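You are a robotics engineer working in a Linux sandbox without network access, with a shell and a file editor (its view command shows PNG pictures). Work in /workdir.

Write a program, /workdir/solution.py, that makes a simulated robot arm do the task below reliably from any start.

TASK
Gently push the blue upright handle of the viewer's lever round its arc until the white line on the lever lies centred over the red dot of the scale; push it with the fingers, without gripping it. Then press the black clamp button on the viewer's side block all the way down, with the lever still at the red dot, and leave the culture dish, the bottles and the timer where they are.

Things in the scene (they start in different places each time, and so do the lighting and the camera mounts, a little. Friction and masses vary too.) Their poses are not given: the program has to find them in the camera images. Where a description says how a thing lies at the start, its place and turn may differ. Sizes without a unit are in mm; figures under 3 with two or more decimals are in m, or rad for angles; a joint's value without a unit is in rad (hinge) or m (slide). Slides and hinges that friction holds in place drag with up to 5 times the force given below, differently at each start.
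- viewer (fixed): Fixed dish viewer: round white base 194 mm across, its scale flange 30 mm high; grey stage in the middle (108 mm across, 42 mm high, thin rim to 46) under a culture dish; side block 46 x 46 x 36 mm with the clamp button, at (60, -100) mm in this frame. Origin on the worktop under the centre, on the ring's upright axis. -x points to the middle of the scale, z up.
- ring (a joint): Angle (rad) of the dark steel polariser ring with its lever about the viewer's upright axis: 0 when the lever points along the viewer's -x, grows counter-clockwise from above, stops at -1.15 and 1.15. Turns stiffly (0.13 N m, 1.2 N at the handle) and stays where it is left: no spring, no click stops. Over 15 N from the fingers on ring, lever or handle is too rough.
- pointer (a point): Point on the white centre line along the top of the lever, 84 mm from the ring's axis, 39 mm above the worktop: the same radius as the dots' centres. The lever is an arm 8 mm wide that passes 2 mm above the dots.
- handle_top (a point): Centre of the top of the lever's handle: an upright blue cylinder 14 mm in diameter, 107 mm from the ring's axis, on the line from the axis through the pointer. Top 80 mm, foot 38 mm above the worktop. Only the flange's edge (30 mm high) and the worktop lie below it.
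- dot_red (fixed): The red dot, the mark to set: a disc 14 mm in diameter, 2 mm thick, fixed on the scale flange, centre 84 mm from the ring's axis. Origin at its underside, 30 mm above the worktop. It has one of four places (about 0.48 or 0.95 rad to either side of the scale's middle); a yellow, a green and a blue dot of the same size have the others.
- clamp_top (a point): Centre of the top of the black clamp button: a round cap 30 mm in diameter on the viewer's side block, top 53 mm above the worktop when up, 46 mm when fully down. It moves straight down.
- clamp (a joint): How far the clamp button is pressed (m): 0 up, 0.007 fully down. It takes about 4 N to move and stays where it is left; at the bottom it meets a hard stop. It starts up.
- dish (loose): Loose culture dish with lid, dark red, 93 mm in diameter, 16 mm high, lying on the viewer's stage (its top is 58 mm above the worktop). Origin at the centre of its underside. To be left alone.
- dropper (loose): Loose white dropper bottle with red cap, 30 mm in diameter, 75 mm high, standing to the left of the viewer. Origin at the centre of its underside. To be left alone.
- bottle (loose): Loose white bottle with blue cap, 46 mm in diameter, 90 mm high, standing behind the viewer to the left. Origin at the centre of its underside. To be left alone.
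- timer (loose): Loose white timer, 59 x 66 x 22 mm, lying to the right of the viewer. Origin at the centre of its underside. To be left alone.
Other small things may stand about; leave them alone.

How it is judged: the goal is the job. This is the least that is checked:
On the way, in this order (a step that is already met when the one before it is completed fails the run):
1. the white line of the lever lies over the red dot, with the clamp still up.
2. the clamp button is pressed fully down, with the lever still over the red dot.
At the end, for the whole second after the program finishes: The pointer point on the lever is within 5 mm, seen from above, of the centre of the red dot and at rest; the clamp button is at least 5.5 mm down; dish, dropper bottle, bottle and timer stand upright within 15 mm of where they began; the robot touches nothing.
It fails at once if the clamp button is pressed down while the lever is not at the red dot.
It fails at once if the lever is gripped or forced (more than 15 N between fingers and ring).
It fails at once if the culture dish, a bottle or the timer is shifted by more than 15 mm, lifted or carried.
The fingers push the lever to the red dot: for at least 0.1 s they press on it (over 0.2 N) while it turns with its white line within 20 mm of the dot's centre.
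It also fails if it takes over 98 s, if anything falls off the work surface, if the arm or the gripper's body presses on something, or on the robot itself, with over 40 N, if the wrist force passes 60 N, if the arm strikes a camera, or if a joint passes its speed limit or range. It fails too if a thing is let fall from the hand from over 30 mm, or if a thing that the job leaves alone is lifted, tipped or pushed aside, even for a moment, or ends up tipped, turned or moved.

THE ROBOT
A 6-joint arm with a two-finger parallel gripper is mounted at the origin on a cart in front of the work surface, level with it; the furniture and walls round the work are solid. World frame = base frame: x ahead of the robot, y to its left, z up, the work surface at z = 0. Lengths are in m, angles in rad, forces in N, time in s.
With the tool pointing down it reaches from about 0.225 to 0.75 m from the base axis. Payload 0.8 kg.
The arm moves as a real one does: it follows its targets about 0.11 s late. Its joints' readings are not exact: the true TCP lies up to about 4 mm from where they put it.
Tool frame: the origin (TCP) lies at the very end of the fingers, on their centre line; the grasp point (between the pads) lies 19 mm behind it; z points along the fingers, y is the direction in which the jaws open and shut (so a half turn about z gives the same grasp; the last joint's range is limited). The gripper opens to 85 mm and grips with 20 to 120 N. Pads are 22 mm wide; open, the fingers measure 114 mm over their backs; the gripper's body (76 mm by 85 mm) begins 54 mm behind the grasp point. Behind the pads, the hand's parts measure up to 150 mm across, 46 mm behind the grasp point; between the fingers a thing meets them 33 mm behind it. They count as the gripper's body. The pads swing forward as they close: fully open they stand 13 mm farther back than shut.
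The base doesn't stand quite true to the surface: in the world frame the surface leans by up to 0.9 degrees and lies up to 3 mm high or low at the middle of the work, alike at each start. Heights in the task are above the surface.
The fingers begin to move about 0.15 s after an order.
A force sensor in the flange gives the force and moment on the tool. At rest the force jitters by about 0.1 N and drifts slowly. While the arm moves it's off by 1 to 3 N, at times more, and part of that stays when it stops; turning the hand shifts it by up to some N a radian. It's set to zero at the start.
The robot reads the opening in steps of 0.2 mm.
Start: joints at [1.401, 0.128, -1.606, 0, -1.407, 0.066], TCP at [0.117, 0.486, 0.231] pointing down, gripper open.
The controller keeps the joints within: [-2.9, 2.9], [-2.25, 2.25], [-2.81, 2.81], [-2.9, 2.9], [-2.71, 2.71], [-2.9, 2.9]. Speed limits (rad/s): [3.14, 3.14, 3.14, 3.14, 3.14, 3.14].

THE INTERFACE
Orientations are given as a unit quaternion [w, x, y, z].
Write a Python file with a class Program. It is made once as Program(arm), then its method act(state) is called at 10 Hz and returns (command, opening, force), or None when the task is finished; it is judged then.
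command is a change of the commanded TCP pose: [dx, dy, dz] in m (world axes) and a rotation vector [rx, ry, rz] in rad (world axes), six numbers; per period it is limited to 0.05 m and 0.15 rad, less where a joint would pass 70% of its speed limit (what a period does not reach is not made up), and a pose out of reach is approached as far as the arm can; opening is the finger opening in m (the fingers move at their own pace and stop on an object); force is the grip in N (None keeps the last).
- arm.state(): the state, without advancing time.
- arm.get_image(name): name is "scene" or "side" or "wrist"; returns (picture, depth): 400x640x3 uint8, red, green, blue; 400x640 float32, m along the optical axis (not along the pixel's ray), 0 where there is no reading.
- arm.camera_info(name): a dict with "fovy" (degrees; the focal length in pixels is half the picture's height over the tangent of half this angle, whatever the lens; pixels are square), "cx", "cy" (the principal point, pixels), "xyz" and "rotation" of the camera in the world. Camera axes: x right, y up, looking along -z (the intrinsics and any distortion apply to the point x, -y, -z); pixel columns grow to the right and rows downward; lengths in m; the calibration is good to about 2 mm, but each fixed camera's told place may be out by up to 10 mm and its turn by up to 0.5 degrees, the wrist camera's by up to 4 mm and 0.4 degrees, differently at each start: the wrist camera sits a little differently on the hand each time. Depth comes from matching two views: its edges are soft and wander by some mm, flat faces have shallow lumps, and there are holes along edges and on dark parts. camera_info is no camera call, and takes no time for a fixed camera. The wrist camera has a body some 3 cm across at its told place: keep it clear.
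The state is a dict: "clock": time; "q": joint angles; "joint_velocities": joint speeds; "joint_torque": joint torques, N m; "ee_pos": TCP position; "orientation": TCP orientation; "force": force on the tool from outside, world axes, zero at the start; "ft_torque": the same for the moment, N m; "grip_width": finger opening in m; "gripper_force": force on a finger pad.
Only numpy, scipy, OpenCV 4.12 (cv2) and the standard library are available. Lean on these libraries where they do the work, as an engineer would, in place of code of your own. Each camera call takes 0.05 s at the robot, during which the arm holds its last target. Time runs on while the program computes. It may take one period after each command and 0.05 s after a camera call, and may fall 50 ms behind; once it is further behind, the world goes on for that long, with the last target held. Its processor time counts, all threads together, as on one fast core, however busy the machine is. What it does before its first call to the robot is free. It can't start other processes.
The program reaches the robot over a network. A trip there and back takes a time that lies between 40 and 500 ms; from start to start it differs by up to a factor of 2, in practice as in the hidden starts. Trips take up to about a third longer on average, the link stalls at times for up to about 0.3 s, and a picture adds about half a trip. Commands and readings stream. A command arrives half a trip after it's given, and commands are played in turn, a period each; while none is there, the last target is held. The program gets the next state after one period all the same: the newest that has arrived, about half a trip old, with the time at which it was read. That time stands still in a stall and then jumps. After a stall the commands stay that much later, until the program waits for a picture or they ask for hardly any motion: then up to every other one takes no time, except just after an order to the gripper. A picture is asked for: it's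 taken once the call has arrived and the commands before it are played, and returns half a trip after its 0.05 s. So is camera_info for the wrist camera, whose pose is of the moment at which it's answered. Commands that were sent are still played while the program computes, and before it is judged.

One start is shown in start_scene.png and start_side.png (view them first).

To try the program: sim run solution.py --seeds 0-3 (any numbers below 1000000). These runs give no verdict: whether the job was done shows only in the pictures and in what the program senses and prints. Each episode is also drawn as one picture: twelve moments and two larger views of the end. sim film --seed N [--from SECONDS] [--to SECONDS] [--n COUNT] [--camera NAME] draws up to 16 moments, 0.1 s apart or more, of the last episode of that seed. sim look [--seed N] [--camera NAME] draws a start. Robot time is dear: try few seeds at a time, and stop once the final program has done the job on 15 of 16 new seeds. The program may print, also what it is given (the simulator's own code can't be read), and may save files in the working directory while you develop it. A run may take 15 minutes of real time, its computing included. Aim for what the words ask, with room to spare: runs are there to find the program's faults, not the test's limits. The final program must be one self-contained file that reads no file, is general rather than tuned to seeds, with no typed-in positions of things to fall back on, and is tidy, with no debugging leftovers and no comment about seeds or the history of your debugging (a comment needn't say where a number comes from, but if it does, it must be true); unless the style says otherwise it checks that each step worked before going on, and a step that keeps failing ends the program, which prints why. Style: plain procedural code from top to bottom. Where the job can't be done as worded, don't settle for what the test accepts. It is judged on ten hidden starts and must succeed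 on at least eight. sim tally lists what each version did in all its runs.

```bash
cd /workdir; ls -la; sim --help; nproc; python3 -V
```

View /workdir/start_scene.png

View /workdir/start_side.png

```text
total 880
drwxr-xr-x  3 agent agent   4096 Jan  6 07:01 .
drwxr-xr-x 23 root  root    4096 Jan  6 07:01 ..
drwxr-xr-x  2 agent agent   4096 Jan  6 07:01 pics
-rw-r--r--  1 agent agent 409702 Jan  1  1970 start_scene.png
-rw-r--r--  1 agent agent 471783 Jan  1  1970 start_side.png
usage: sim [-h] {run,look,film,tally} ...

positional arguments:
  {run,look,film,tally}

options:
  -h, --help            show this help message and exit
4
Python 3.13.15
```

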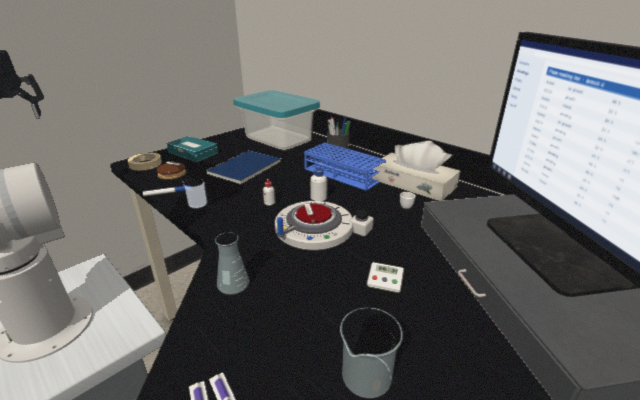

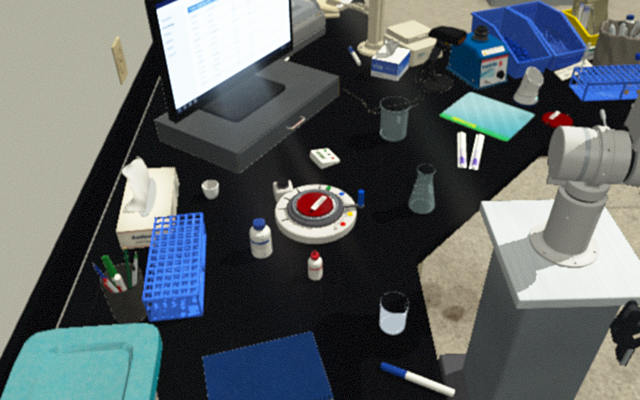

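```bash
cd /workdir; sim run --help; sim look --help; sim film --help; ls pics; python3 -c "import cv2, scipy, numpy; print(cv2.__version__, scipy.__version__, numpy.__version__)"; python3 -c "import matplotlib"
cat > probe.py <<'E'
import numpy as np, pickle, time
class Program:
    def __init__(s, arm):
        s.arm=arm
    def act(s, st):
        d={'st':st}
        for n in ('scene','side','wrist'):
            d[n]=(s.arm.get_image(n), s.arm.camera_info(n)); print(n,d[n][1], s.arm.state()['clock'])
        print(st)
        pickle.dump(d,open('probe_%d.pkl'%(time.time()*1000),'wb'))
        return None
E
sim run probe.py --seeds 0-3; ls . pics
```

```text
usage: sim run [-h] [--seeds SEEDS] [--film] program

positional arguments:
  program

options:
  -h, --help     show this help message and exit
  --seeds SEEDS
  --film
usage: sim look [-h] [--seed SEED] [--camera CAMERA]

options:
  -h, --help       show this help message and exit
  --seed SEED
  --camera CAMERA
usage: sim film [-h] [--seed SEED] [--from START] [--to STOP] [--n N]
                [--camera CAMERA]

options:
  -h, --help       show this help message and exit
  --seed SEED
  --from START
  --to STOP
  --n N
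  --camera CAMERA
4.12.0 1.16.1 2.3.5
seed 0: ran (3.08 s)
  peaks (forces smoothed over 0.04 s; joint_speed as a share of its limit): {'wrist_N': 0.02, 'joint_speed': 0.0}
  printed:
    scene {'fovy': 56.12500529227567, 'cx': 312.67682212048413, 'cy': 200.54723151211186, 'xyz': array([ 0.02593771, -0.70670203,  0.50108839]), 'rotation': array([ 0.79673308,  0.48408266, -0.17424948, -0.31704493])} 0.3333
    side {'fovy': 38.96699836199856, 'cx': 320.75357020270474, 'cy': 198.02796360749485, 'xyz': array([0.55378939, 0.9380138 , 0.8895346 ]), 'rotation': array([ 0.00134879, -0.0011816 ,  0.43903889,  0.89846627])} 0.8083
    wrist {'fovy': 70.57266064106497, 'cx': 318.6953537053631, 'cy': 203.45324597246645, 'xyz': array([0.14819438, 0.55097917, 0.37362753]), 'rotation': array([ 0.98316363, -0.13989586,  0.01655858, -0.11637975])} 1.6333
    {'clock': 0.0, 'q': array([ 1.40068338e+00,  1.28601017e-01, -1.60638940e+00,  1.51643217e-04,
           -1.40699819e+00,  6.58461208e-02]), 'joint_velocities': array([ 1.02462253e-03, -8.91357009e-04, -1.90324558e-03, -6.08387374e-04,
           -3.23925885e-03,  5.66278654e-05]), 'joint_torque': array([-5.53920314e-02, -1.53779102e+01,  1.39428052e+01, -5.34062019e-01,
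            1.95207047e-02,  3.54305092e-03]), 'ee_pos': array([0.11678689, 0.48617554, 0.23108425]), 'orientation': array([ 7.69077602e-05,  7.85367793e-01,  6.19029389e-01, -1.97170561e-04]), 'force': array([0., 0., 0.]), 'ft_torque': array([-7.79872856e-05, -1.09730602e-03,  6.63771826e-04]), 'gripper_force': 0.0, 'grip_width': 0.085442}
seed 1: ran (3.4 s)
  peaks (forces smoothed over 0.04 s; joint_speed as a share of its limit): {'wrist_N': 0.02, 'joint_speed': 0.0}
  printed:
    scene {'fovy': 56.12500529227567, 'cx': 312.67682212048413, 'cy': 200.54723151211186, 'xyz': array([ 0.0438342 , -0.68715977,  0.49968842]), 'rotation': array([ 0.79945451,  0.48110307, -0.18502243, -0.308511  ])} 0.3917
    side {'fovy': 38.96699836199856, 'cx': 320.75357020270474, 'cy': 198.02796360749485, 'xyz': array([0.57157686, 0.94279193, 0.91310755]), 'rotation': array([0.00893469, 0.00372806, 0.43389901, 0.9009095 ])} 0.95
    wrist {'fovy': 70.57266064106497, 'cx': 318.6953537053631, 'cy': 203.45324597246645, 'xyz': array([0.14819428, 0.55097917, 0.37362847]), 'rotation': array([ 0.98316361, -0.13989601,  0.01655855, -0.11637974])} 1.9167
    {'clock': 0.0, 'q': array([ 1.40070843e+00,  1.28623979e-01, -1.60642434e+00,  1.26703314e-04,
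           -1.40699112e+00,  6.59123936e-02]), 'joint_velocities': array([-0.00050178,  0.00018465, -0.00157769,  0.00021841,  0.00100824,
            0.0019826 ]), 'joint_torque': array([-5.34803358e-02, -1.53894703e+01,  1.39471683e+01, -5.32752834e-01,
            2.92622799e-02,  8.22618228e-03]), 'ee_pos': array([0.11678015, 0.48616612, 0.23105807]), 'orientation': array([ 1.03066160e-04,  7.85379288e-01,  6.19014798e-01, -2.07815851e-04]), 'force': array([0., 0., 0.]), 'ft_torque': array([0.0127184 , 0.00847844, 0.00479243]), 'gripper_force': 0.0, 'grip_width': 0.085442}
seed 2: ran (3.45 s)
  peaks (forces smoothed over 0.04 s; joint_speed as a share of its limit): {'wrist_N': 0.02, 'joint_speed': 0.0}
  printed:
    scene {'fovy': 56.12500529227567, 'cx': 312.67682212048413, 'cy': 200.54723151211186, 'xyz': array([ 0.02000929, -0.70373948,  0.505713  ]), 'rotation': array([ 0.80304597,  0.47679193, -0.18439186, -0.30624543])} 0.4083
    side {'fovy': 38.96699836199856, 'cx': 320.75357020270474, 'cy': 198.02796360749485, 'xyz': array([0.57774588, 0.94016745, 0.90889996]), 'rotation': array([ 0.00702376, -0.00661875,  0.43013174,  0.90271454])} 1.0
    wrist {'fovy': 70.57266064106497, 'cx': 318.6953537053631, 'cy': 203.45324597246645, 'xyz': array([0.14819614, 0.55097726, 0.37363082]), 'rotation': array([ 0.98316361, -0.13989595,  0.01655859, -0.1163798 ])} 1.975
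    {'clock': 0.0, 'q': array([ 1.40074216e+00,  1.28624837e-01, -1.60640823e+00,  1.49306733e-04,
           -1.40701838e+00,  6.59324948e-02]), 'joint_velocities': array([-7.77037457e-04, -1.19347866e-03,  1.71086196e-03,  1.10667180e-03,
           -6.12989789e-05, -1.56641274e-03]), 'joint_torque': array([-5.53603622e-02, -1.53972410e+01,  1.39424607e+01, -5.34237761e-01,
            2.03206187e-02, -6.33337527e-03]), 'ee_pos': array([0.1167567 , 0.48616889, 0.23106396]), 'orientation': array([ 9.88035279e-05,  7.85376211e-01,  6.19018698e-01, -2.19734766e-04]), 'force': array([0., 0., 0.]), 'ft_torque': array([-0.00019524,  0.00184771,  0.00139334]), 'gripper_force': 0.0, 'grip_width': 0.085442}
seed 3: ran (3.18 s)
  peaks (forces smoothed over 0.04 s; joint_speed as a share of its limit): {'wrist_N': 0.02, 'joint_speed': 0.0}
  printed:
    scene {'fovy': 56.12500529227567, 'cx': 312.67682212048413, 'cy': 200.54723151211186, 'xyz': array([ 0.03088154, -0.69112163,  0.51011567]), 'rotation': array([ 0.80817974,  0.47946573, -0.1870886 , -0.28627956])} 0.3667
    side {'fovy': 38.96699836199856, 'cx': 320.75357020270474, 'cy': 198.02796360749485, 'xyz': array([0.55338087, 0.93947494, 0.90639734]), 'rotation': array([-0.0205191 ,  0.00341442,  0.43034432,  0.90242511])} 0.875
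    wrist {'fovy': 70.57266064106497, 'cx': 318.6953537053631, 'cy': 203.45324597246645, 'xyz': array([0.14819503, 0.55097847, 0.37362797]), 'rotation': array([ 0.98316361, -0.13989598,  0.01655853, -0.11637974])} 1.7333
    {'clock': 0.0, 'q': array([ 1.40071786e+00,  1.28620329e-01, -1.60643325e+00,  1.46459364e-04,
           -1.40695740e+00,  6.58991917e-02]), 'joint_velocities': array([-0.00114055,  0.0008984 ,  0.00054877,  0.00154606, -0.00183482,
           -0.00104806]), 'joint_torque': array([-6.27387292e-02, -1.54102967e+01,  1.39404746e+01, -5.24347521e-01,
            2.44806077e-02, -1.24740510e-03]), 'ee_pos': array([0.1167709 , 0.48617488, 0.23105501]), 'orientation': array([ 8.63005913e-05,  7.85373287e-01,  6.19022416e-01, -2.03764030e-04]), 'force': array([0., 0., 0.]), 'ft_torque': array([-0.01001249,  0.00156823,  0.00763277]), 'gripper_force': 0.0, 'grip_width': 0.085442}
4 run
.:
pics
probe.py
probe_1799218899662.pkl
probe_1799218899850.pkl
probe_1799218900060.pkl
probe_1799218900398.pkl
start_scene.png
start_side.png

pics:
Traceback (most recent call last):
  File "<string>", line 1, in <module>
    import matplotlib
ModuleNotFoundError: No module named 'matplotlib'
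```

```bash
cd /workdir; cat > v.py <<'E'
import pickle,glob,cv2,numpy as np
from scipy.spatial.transform import Rotation as R
def cloud(dep,ci):
    f=200/np.tan(np.radians(ci['fovy'])/2)
    u,v=np.meshgrid(np.arange(640),np.arange(400))
    p=np.dstack([(u-ci['cx'])/f*dep,-(v-ci['cy'])/f*dep,-dep])
    return p@R.from_quat(ci['rotation'],scalar_first=True).as_matrix().T+ci['xyz']
if __name__=='__main__':
  rows=[];tops=[]
  for fn in sorted(glob.glob('probe_*.pkl')):
    d=pickle.load(open(fn,'rb'))
    rows.append(np.hstack([d[n][0][0][...,::-1] for n in('scene','side','wrist')]))
    T=np.zeros((500,450,3),np.uint8)+60;H=T.copy()
    for n in('scene','side'):
        (im,dep),ci=d[n];P=cloud(dep,ci)[dep>0];c=im[dep>0]
        m=(P[:,0]>0)&(P[:,0]<.9)&(abs(P[:,1])<.5)&(P[:,2]<.4)&(P[:,2]>-.05)
        P=P[m];c=c[m];o=np.argsort(P[:,2]);P=P[o];c=c[o]
        i=((.5-P[:,1])*500).astype(int);j=(P[:,0]*500).astype(int)
        T[i,j]=c[:,::-1];H[i,j]=cv2.applyColorMap(np.clip((P[:,2]+.02)/.2*255,0,255).astype(np.uint8),cv2.COLORMAP_JET)[:,0]
    tops.append(np.vstack([T,H]))
  cv2.imwrite('a.png',np.vstack(rows));cv2.imwrite('b.png',np.hstack(tops))
  s=d['st'];ci=d['wrist'][1];Rt=R.from_quat(s['orientation'],scalar_first=True)
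  print(Rt.as_matrix().round(3),Rt.inv().apply(ci['xyz']-s['ee_pos']),(Rt.inv()*R.from_quat(ci['rotation'],scalar_first=True)).as_matrix().round(3))
E
python3 v.py
```

View /workdir/a.png

View /workdir/b.png

```text
[[ 0.234  0.972 -0.   ]
 [ 0.972 -0.234 -0.   ]
 [-0.    -0.    -1.   ]] [ 0.07029412  0.01538807 -0.1426038 ] [[ 0.     0.96   0.278]
 [ 1.    -0.    -0.   ]
 [-0.     0.278 -0.96 ]]
```

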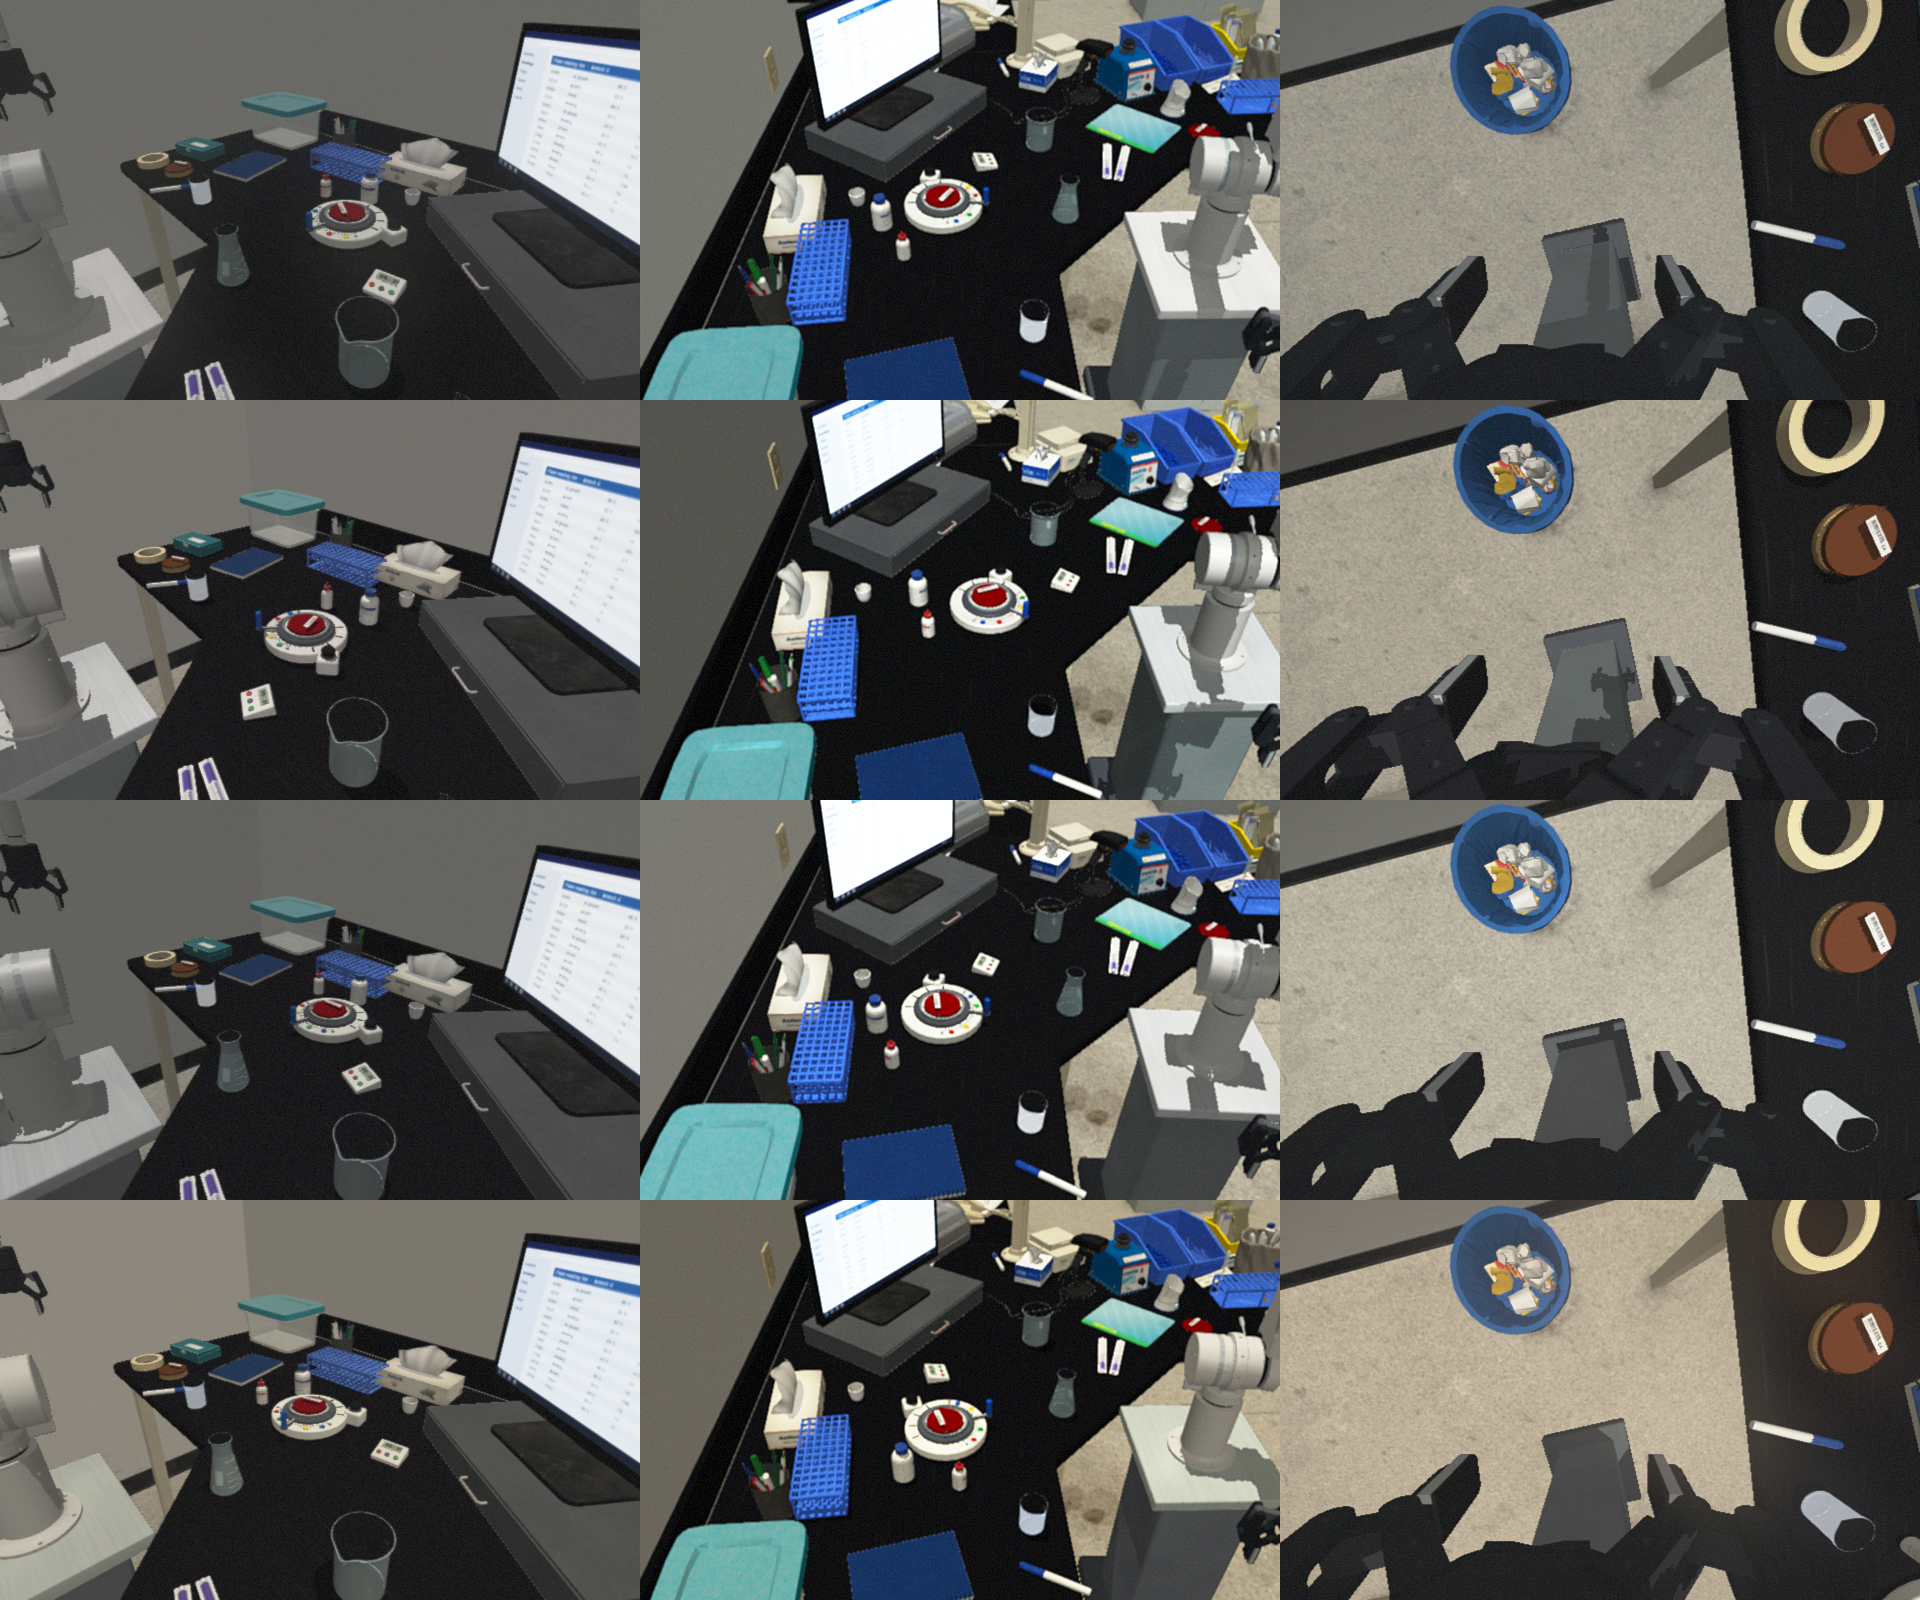

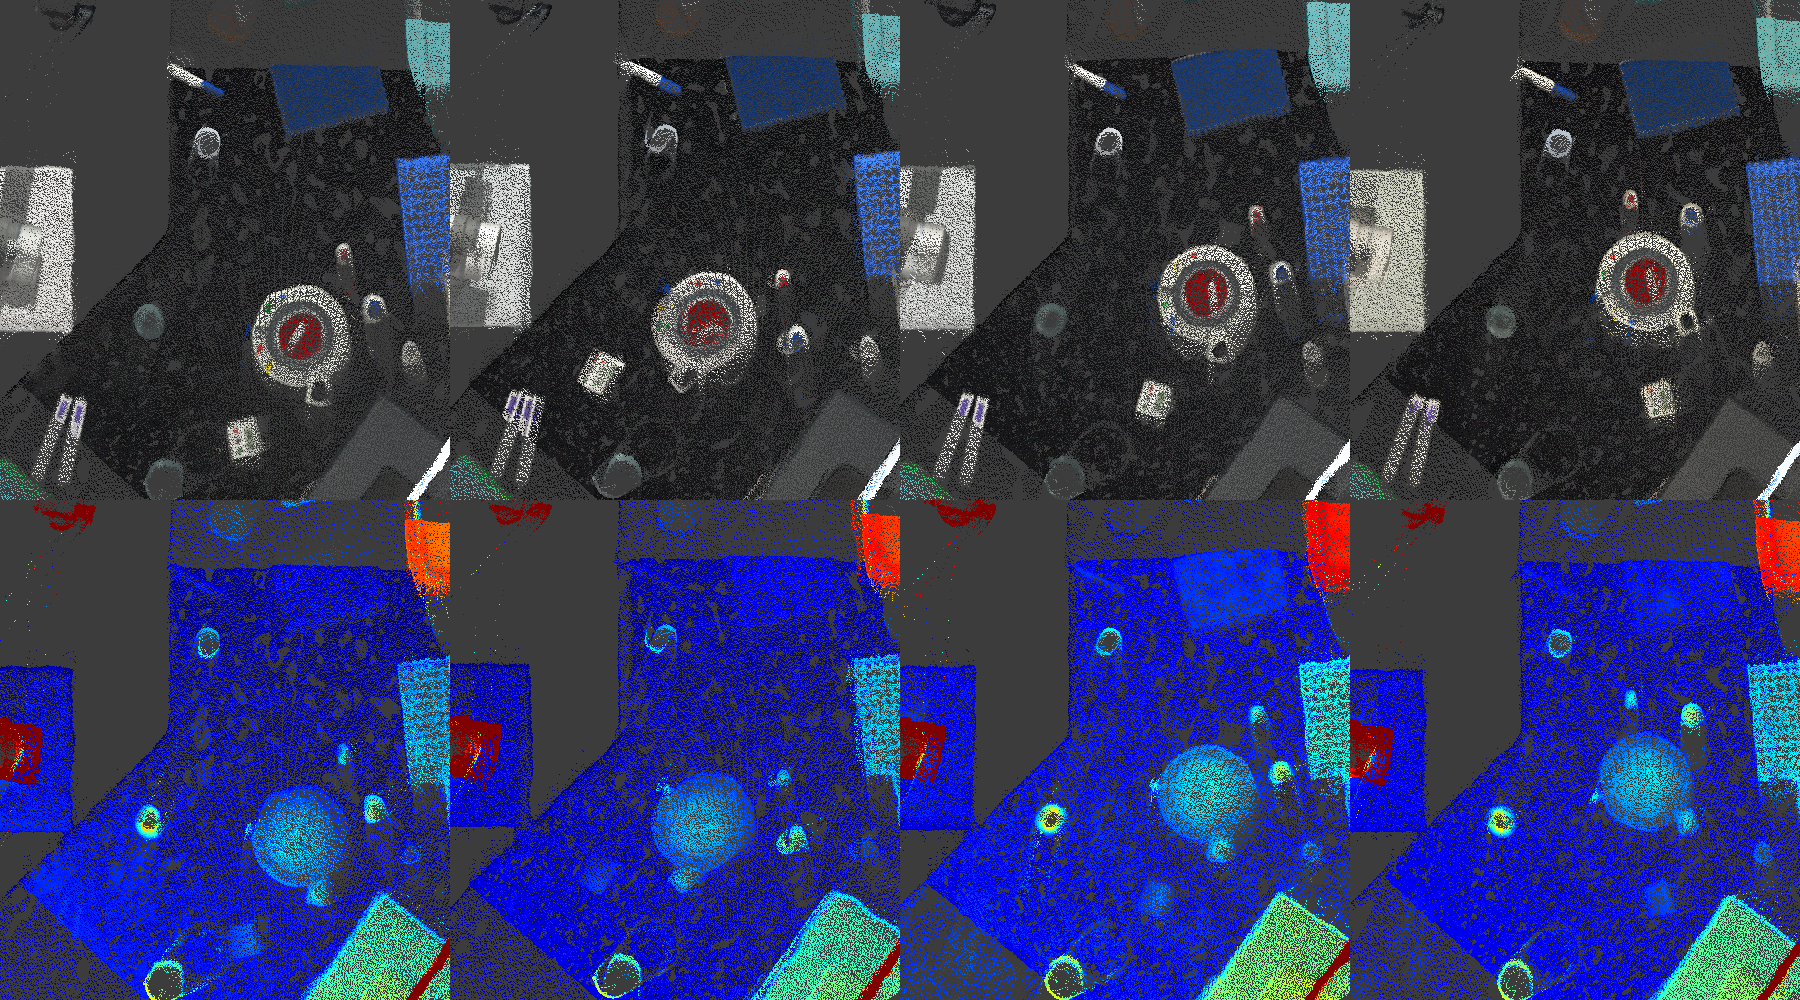

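```bash
cd /workdir; mkdir -p d; mv probe_*.pkl d/; cat > probe2.py <<'E'
import numpy as np, pickle, time, cv2
from scipy.spatial.transform import Rotation as R
from v import cloud
def down(h): return R.from_euler('z',h)*R.from_euler('x',np.pi)
class Program:
    def __init__(s, arm):
        s.arm=arm; s.g=None; s.op=0.085
    def act(s, st):
        s.st=st
        if s.g is None:
            s.p=st['ee_pos'].copy(); s.r=R.from_quat(st['orientation'],scalar_first=True); s.g=s.run()
        return next(s.g,None)
    def move(s,p,r,v=.3):
        d=p-s.p; w=(r*s.r.inv()).as_rotvec()
        n=int(max(np.linalg.norm(d)/v,np.linalg.norm(w)/1.0)*15)+2
        k=np.diff((1-np.cos(np.linspace(0,np.pi,n+1)))/2)
        for a in k: yield np.r_[d*a,w*a],s.op,None
        s.p=p;s.r=r
        for i in range(10): yield np.zeros(6),s.op,None
        print(s.st['clock'],'err',(s.st['ee_pos']-p).round(4),s.st['force'].round(2),s.st['q'].round(2))
    def run(s):
        im,dep=s.arm.get_image('side');P=cloud(dep,s.arm.camera_info('side'))
        f=im.astype(float)
        m=(f[...,0]>2*f[...,1])&(f[...,0]>2*f[...,2])&(f[...,0]>40)&(P[...,2]>.04)&(P[...,2]<.075)&(dep>0)&(np.hypot(P[...,0],P[...,1])<.8)
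        c=np.median(P[m],0);print(c)
        out=[]
        for dx,z,op,h in[(-.05,.2,.085,0),(-.107,.12,0,0),(-.05,.14,0,-.8)]:
            s.op=op
            yield from s.move(np.r_[c[0]+dx*np.cos(h),c[1]+dx*np.sin(h),z],down(h))
            out.append((s.arm.get_image('wrist'),s.arm.camera_info('wrist'),s.st))
        pickle.dump((c,out),open('d/w_%d.pkl'%(time.time()*1000),'wb'))
E
python3 - <<'E'
s=open('/workdir/probe2.py').read()
v=open('/workdir/v.py').read()
s=s.replace('from v import cloud\n',v[v.index('def cloud'):v.index('if __name')])
open('/workdir/probe2.py','w').write(s)
E
sim run probe2.py --seeds 0-2
cat > v2.py <<'E'
import pickle,glob,cv2,numpy as np
from v import cloud
rows=[];r2=[]
for fn in sorted(glob.glob('d/w_*.pkl')):
    c,out=pickle.load(open(fn,'rb'))
    rows.append(np.hstack([o[0][0][...,::-1] for o in out]))
    r2.append(np.hstack([cv2.applyColorMap(np.clip((cloud(o[0][1],o[1])[...,2]+.01)/.12*255,0,255).astype(np.uint8),cv2.COLORMAP_JET)*(o[0][1]>0)[...,None] for o in out]))
cv2.imwrite('a.png',np.vstack(rows));cv2.imwrite('b.png',np.vstack(r2))
E
python3 v2.py
```

View /workdir/a.png

View /workdir/b.png

```text
seed 0: ran (12.91 s)
  peaks (forces smoothed over 0.04 s; joint_speed as a share of its limit): {'wrist_N': 1.03, 'joint_speed': 0.31}
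  printed:
    [ 0.68900225 -0.00424571  0.04297514]
    5.0583 err [0.     0.0001 0.0002] [  8.51 -10.04  -0.37] [ 0.04  0.53 -1.17 -0.   -1.44  0.05]
    7.5 err [0.0004 0.     0.0005] [  9.01 -10.44   0.05] [ 0.05  0.42 -1.49 -0.   -1.22  0.05]
    10.6167 err [0.     0.0001 0.0002] [  5.57 -18.27   0.03] [ 0.1   0.61 -1.19 -0.   -1.34  0.9 ]
seed 1: ran (13.35 s)
  peaks (forces smoothed over 0.04 s; joint_speed as a share of its limit): {'wrist_N': 1.03, 'joint_speed': 0.32}
  printed:
    [ 0.58303239 -0.05132976  0.04725023]
    4.9833 err [0.     0.0002 0.0003] [-9.6   0.09 -0.05] [-0.03  0.24 -1.55 -0.   -1.35 -0.03]
    7.575 err [ 0.0004 -0.      0.0005] [-9.01  0.09  0.27] [-0.04  0.16 -1.82 -0.   -1.16 -0.04]
    10.8917 err [0.     0.     0.0002] [-11.81   5.39  -0.02] [ 0.03  0.32 -1.59 -0.   -1.24  0.83]
seed 2: ran (13.5 s)
  peaks (forces smoothed over 0.04 s; joint_speed as a share of its limit): {'wrist_N': 1.05, 'joint_speed': 0.33}
  printed:
    [ 0.5128678  -0.13411545  0.04202024]
    5.1167 err [0.0002 0.0001 0.0003] [-3.07 -1.31  0.22] [-0.21  0.1  -1.71  0.   -1.33 -0.21]
    7.7417 err [ 0.0003 -0.0001  0.0005] [-3.39 -1.36  0.26] [-0.24  0.02 -1.97 -0.   -1.15 -0.24]
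    11.0083 err [0.     0.     0.0002] [-5.02 -0.77 -0.04] [-0.14  0.16 -1.77 -0.   -1.2   0.67]
seed 0 drawn, picture: /workdir/pics/film_7_0.png
seed 1 drawn, picture: /workdir/pics/film_7_1.png
seed 2 drawn, picture: /workdir/pics/film_7_2.png
3 run
```

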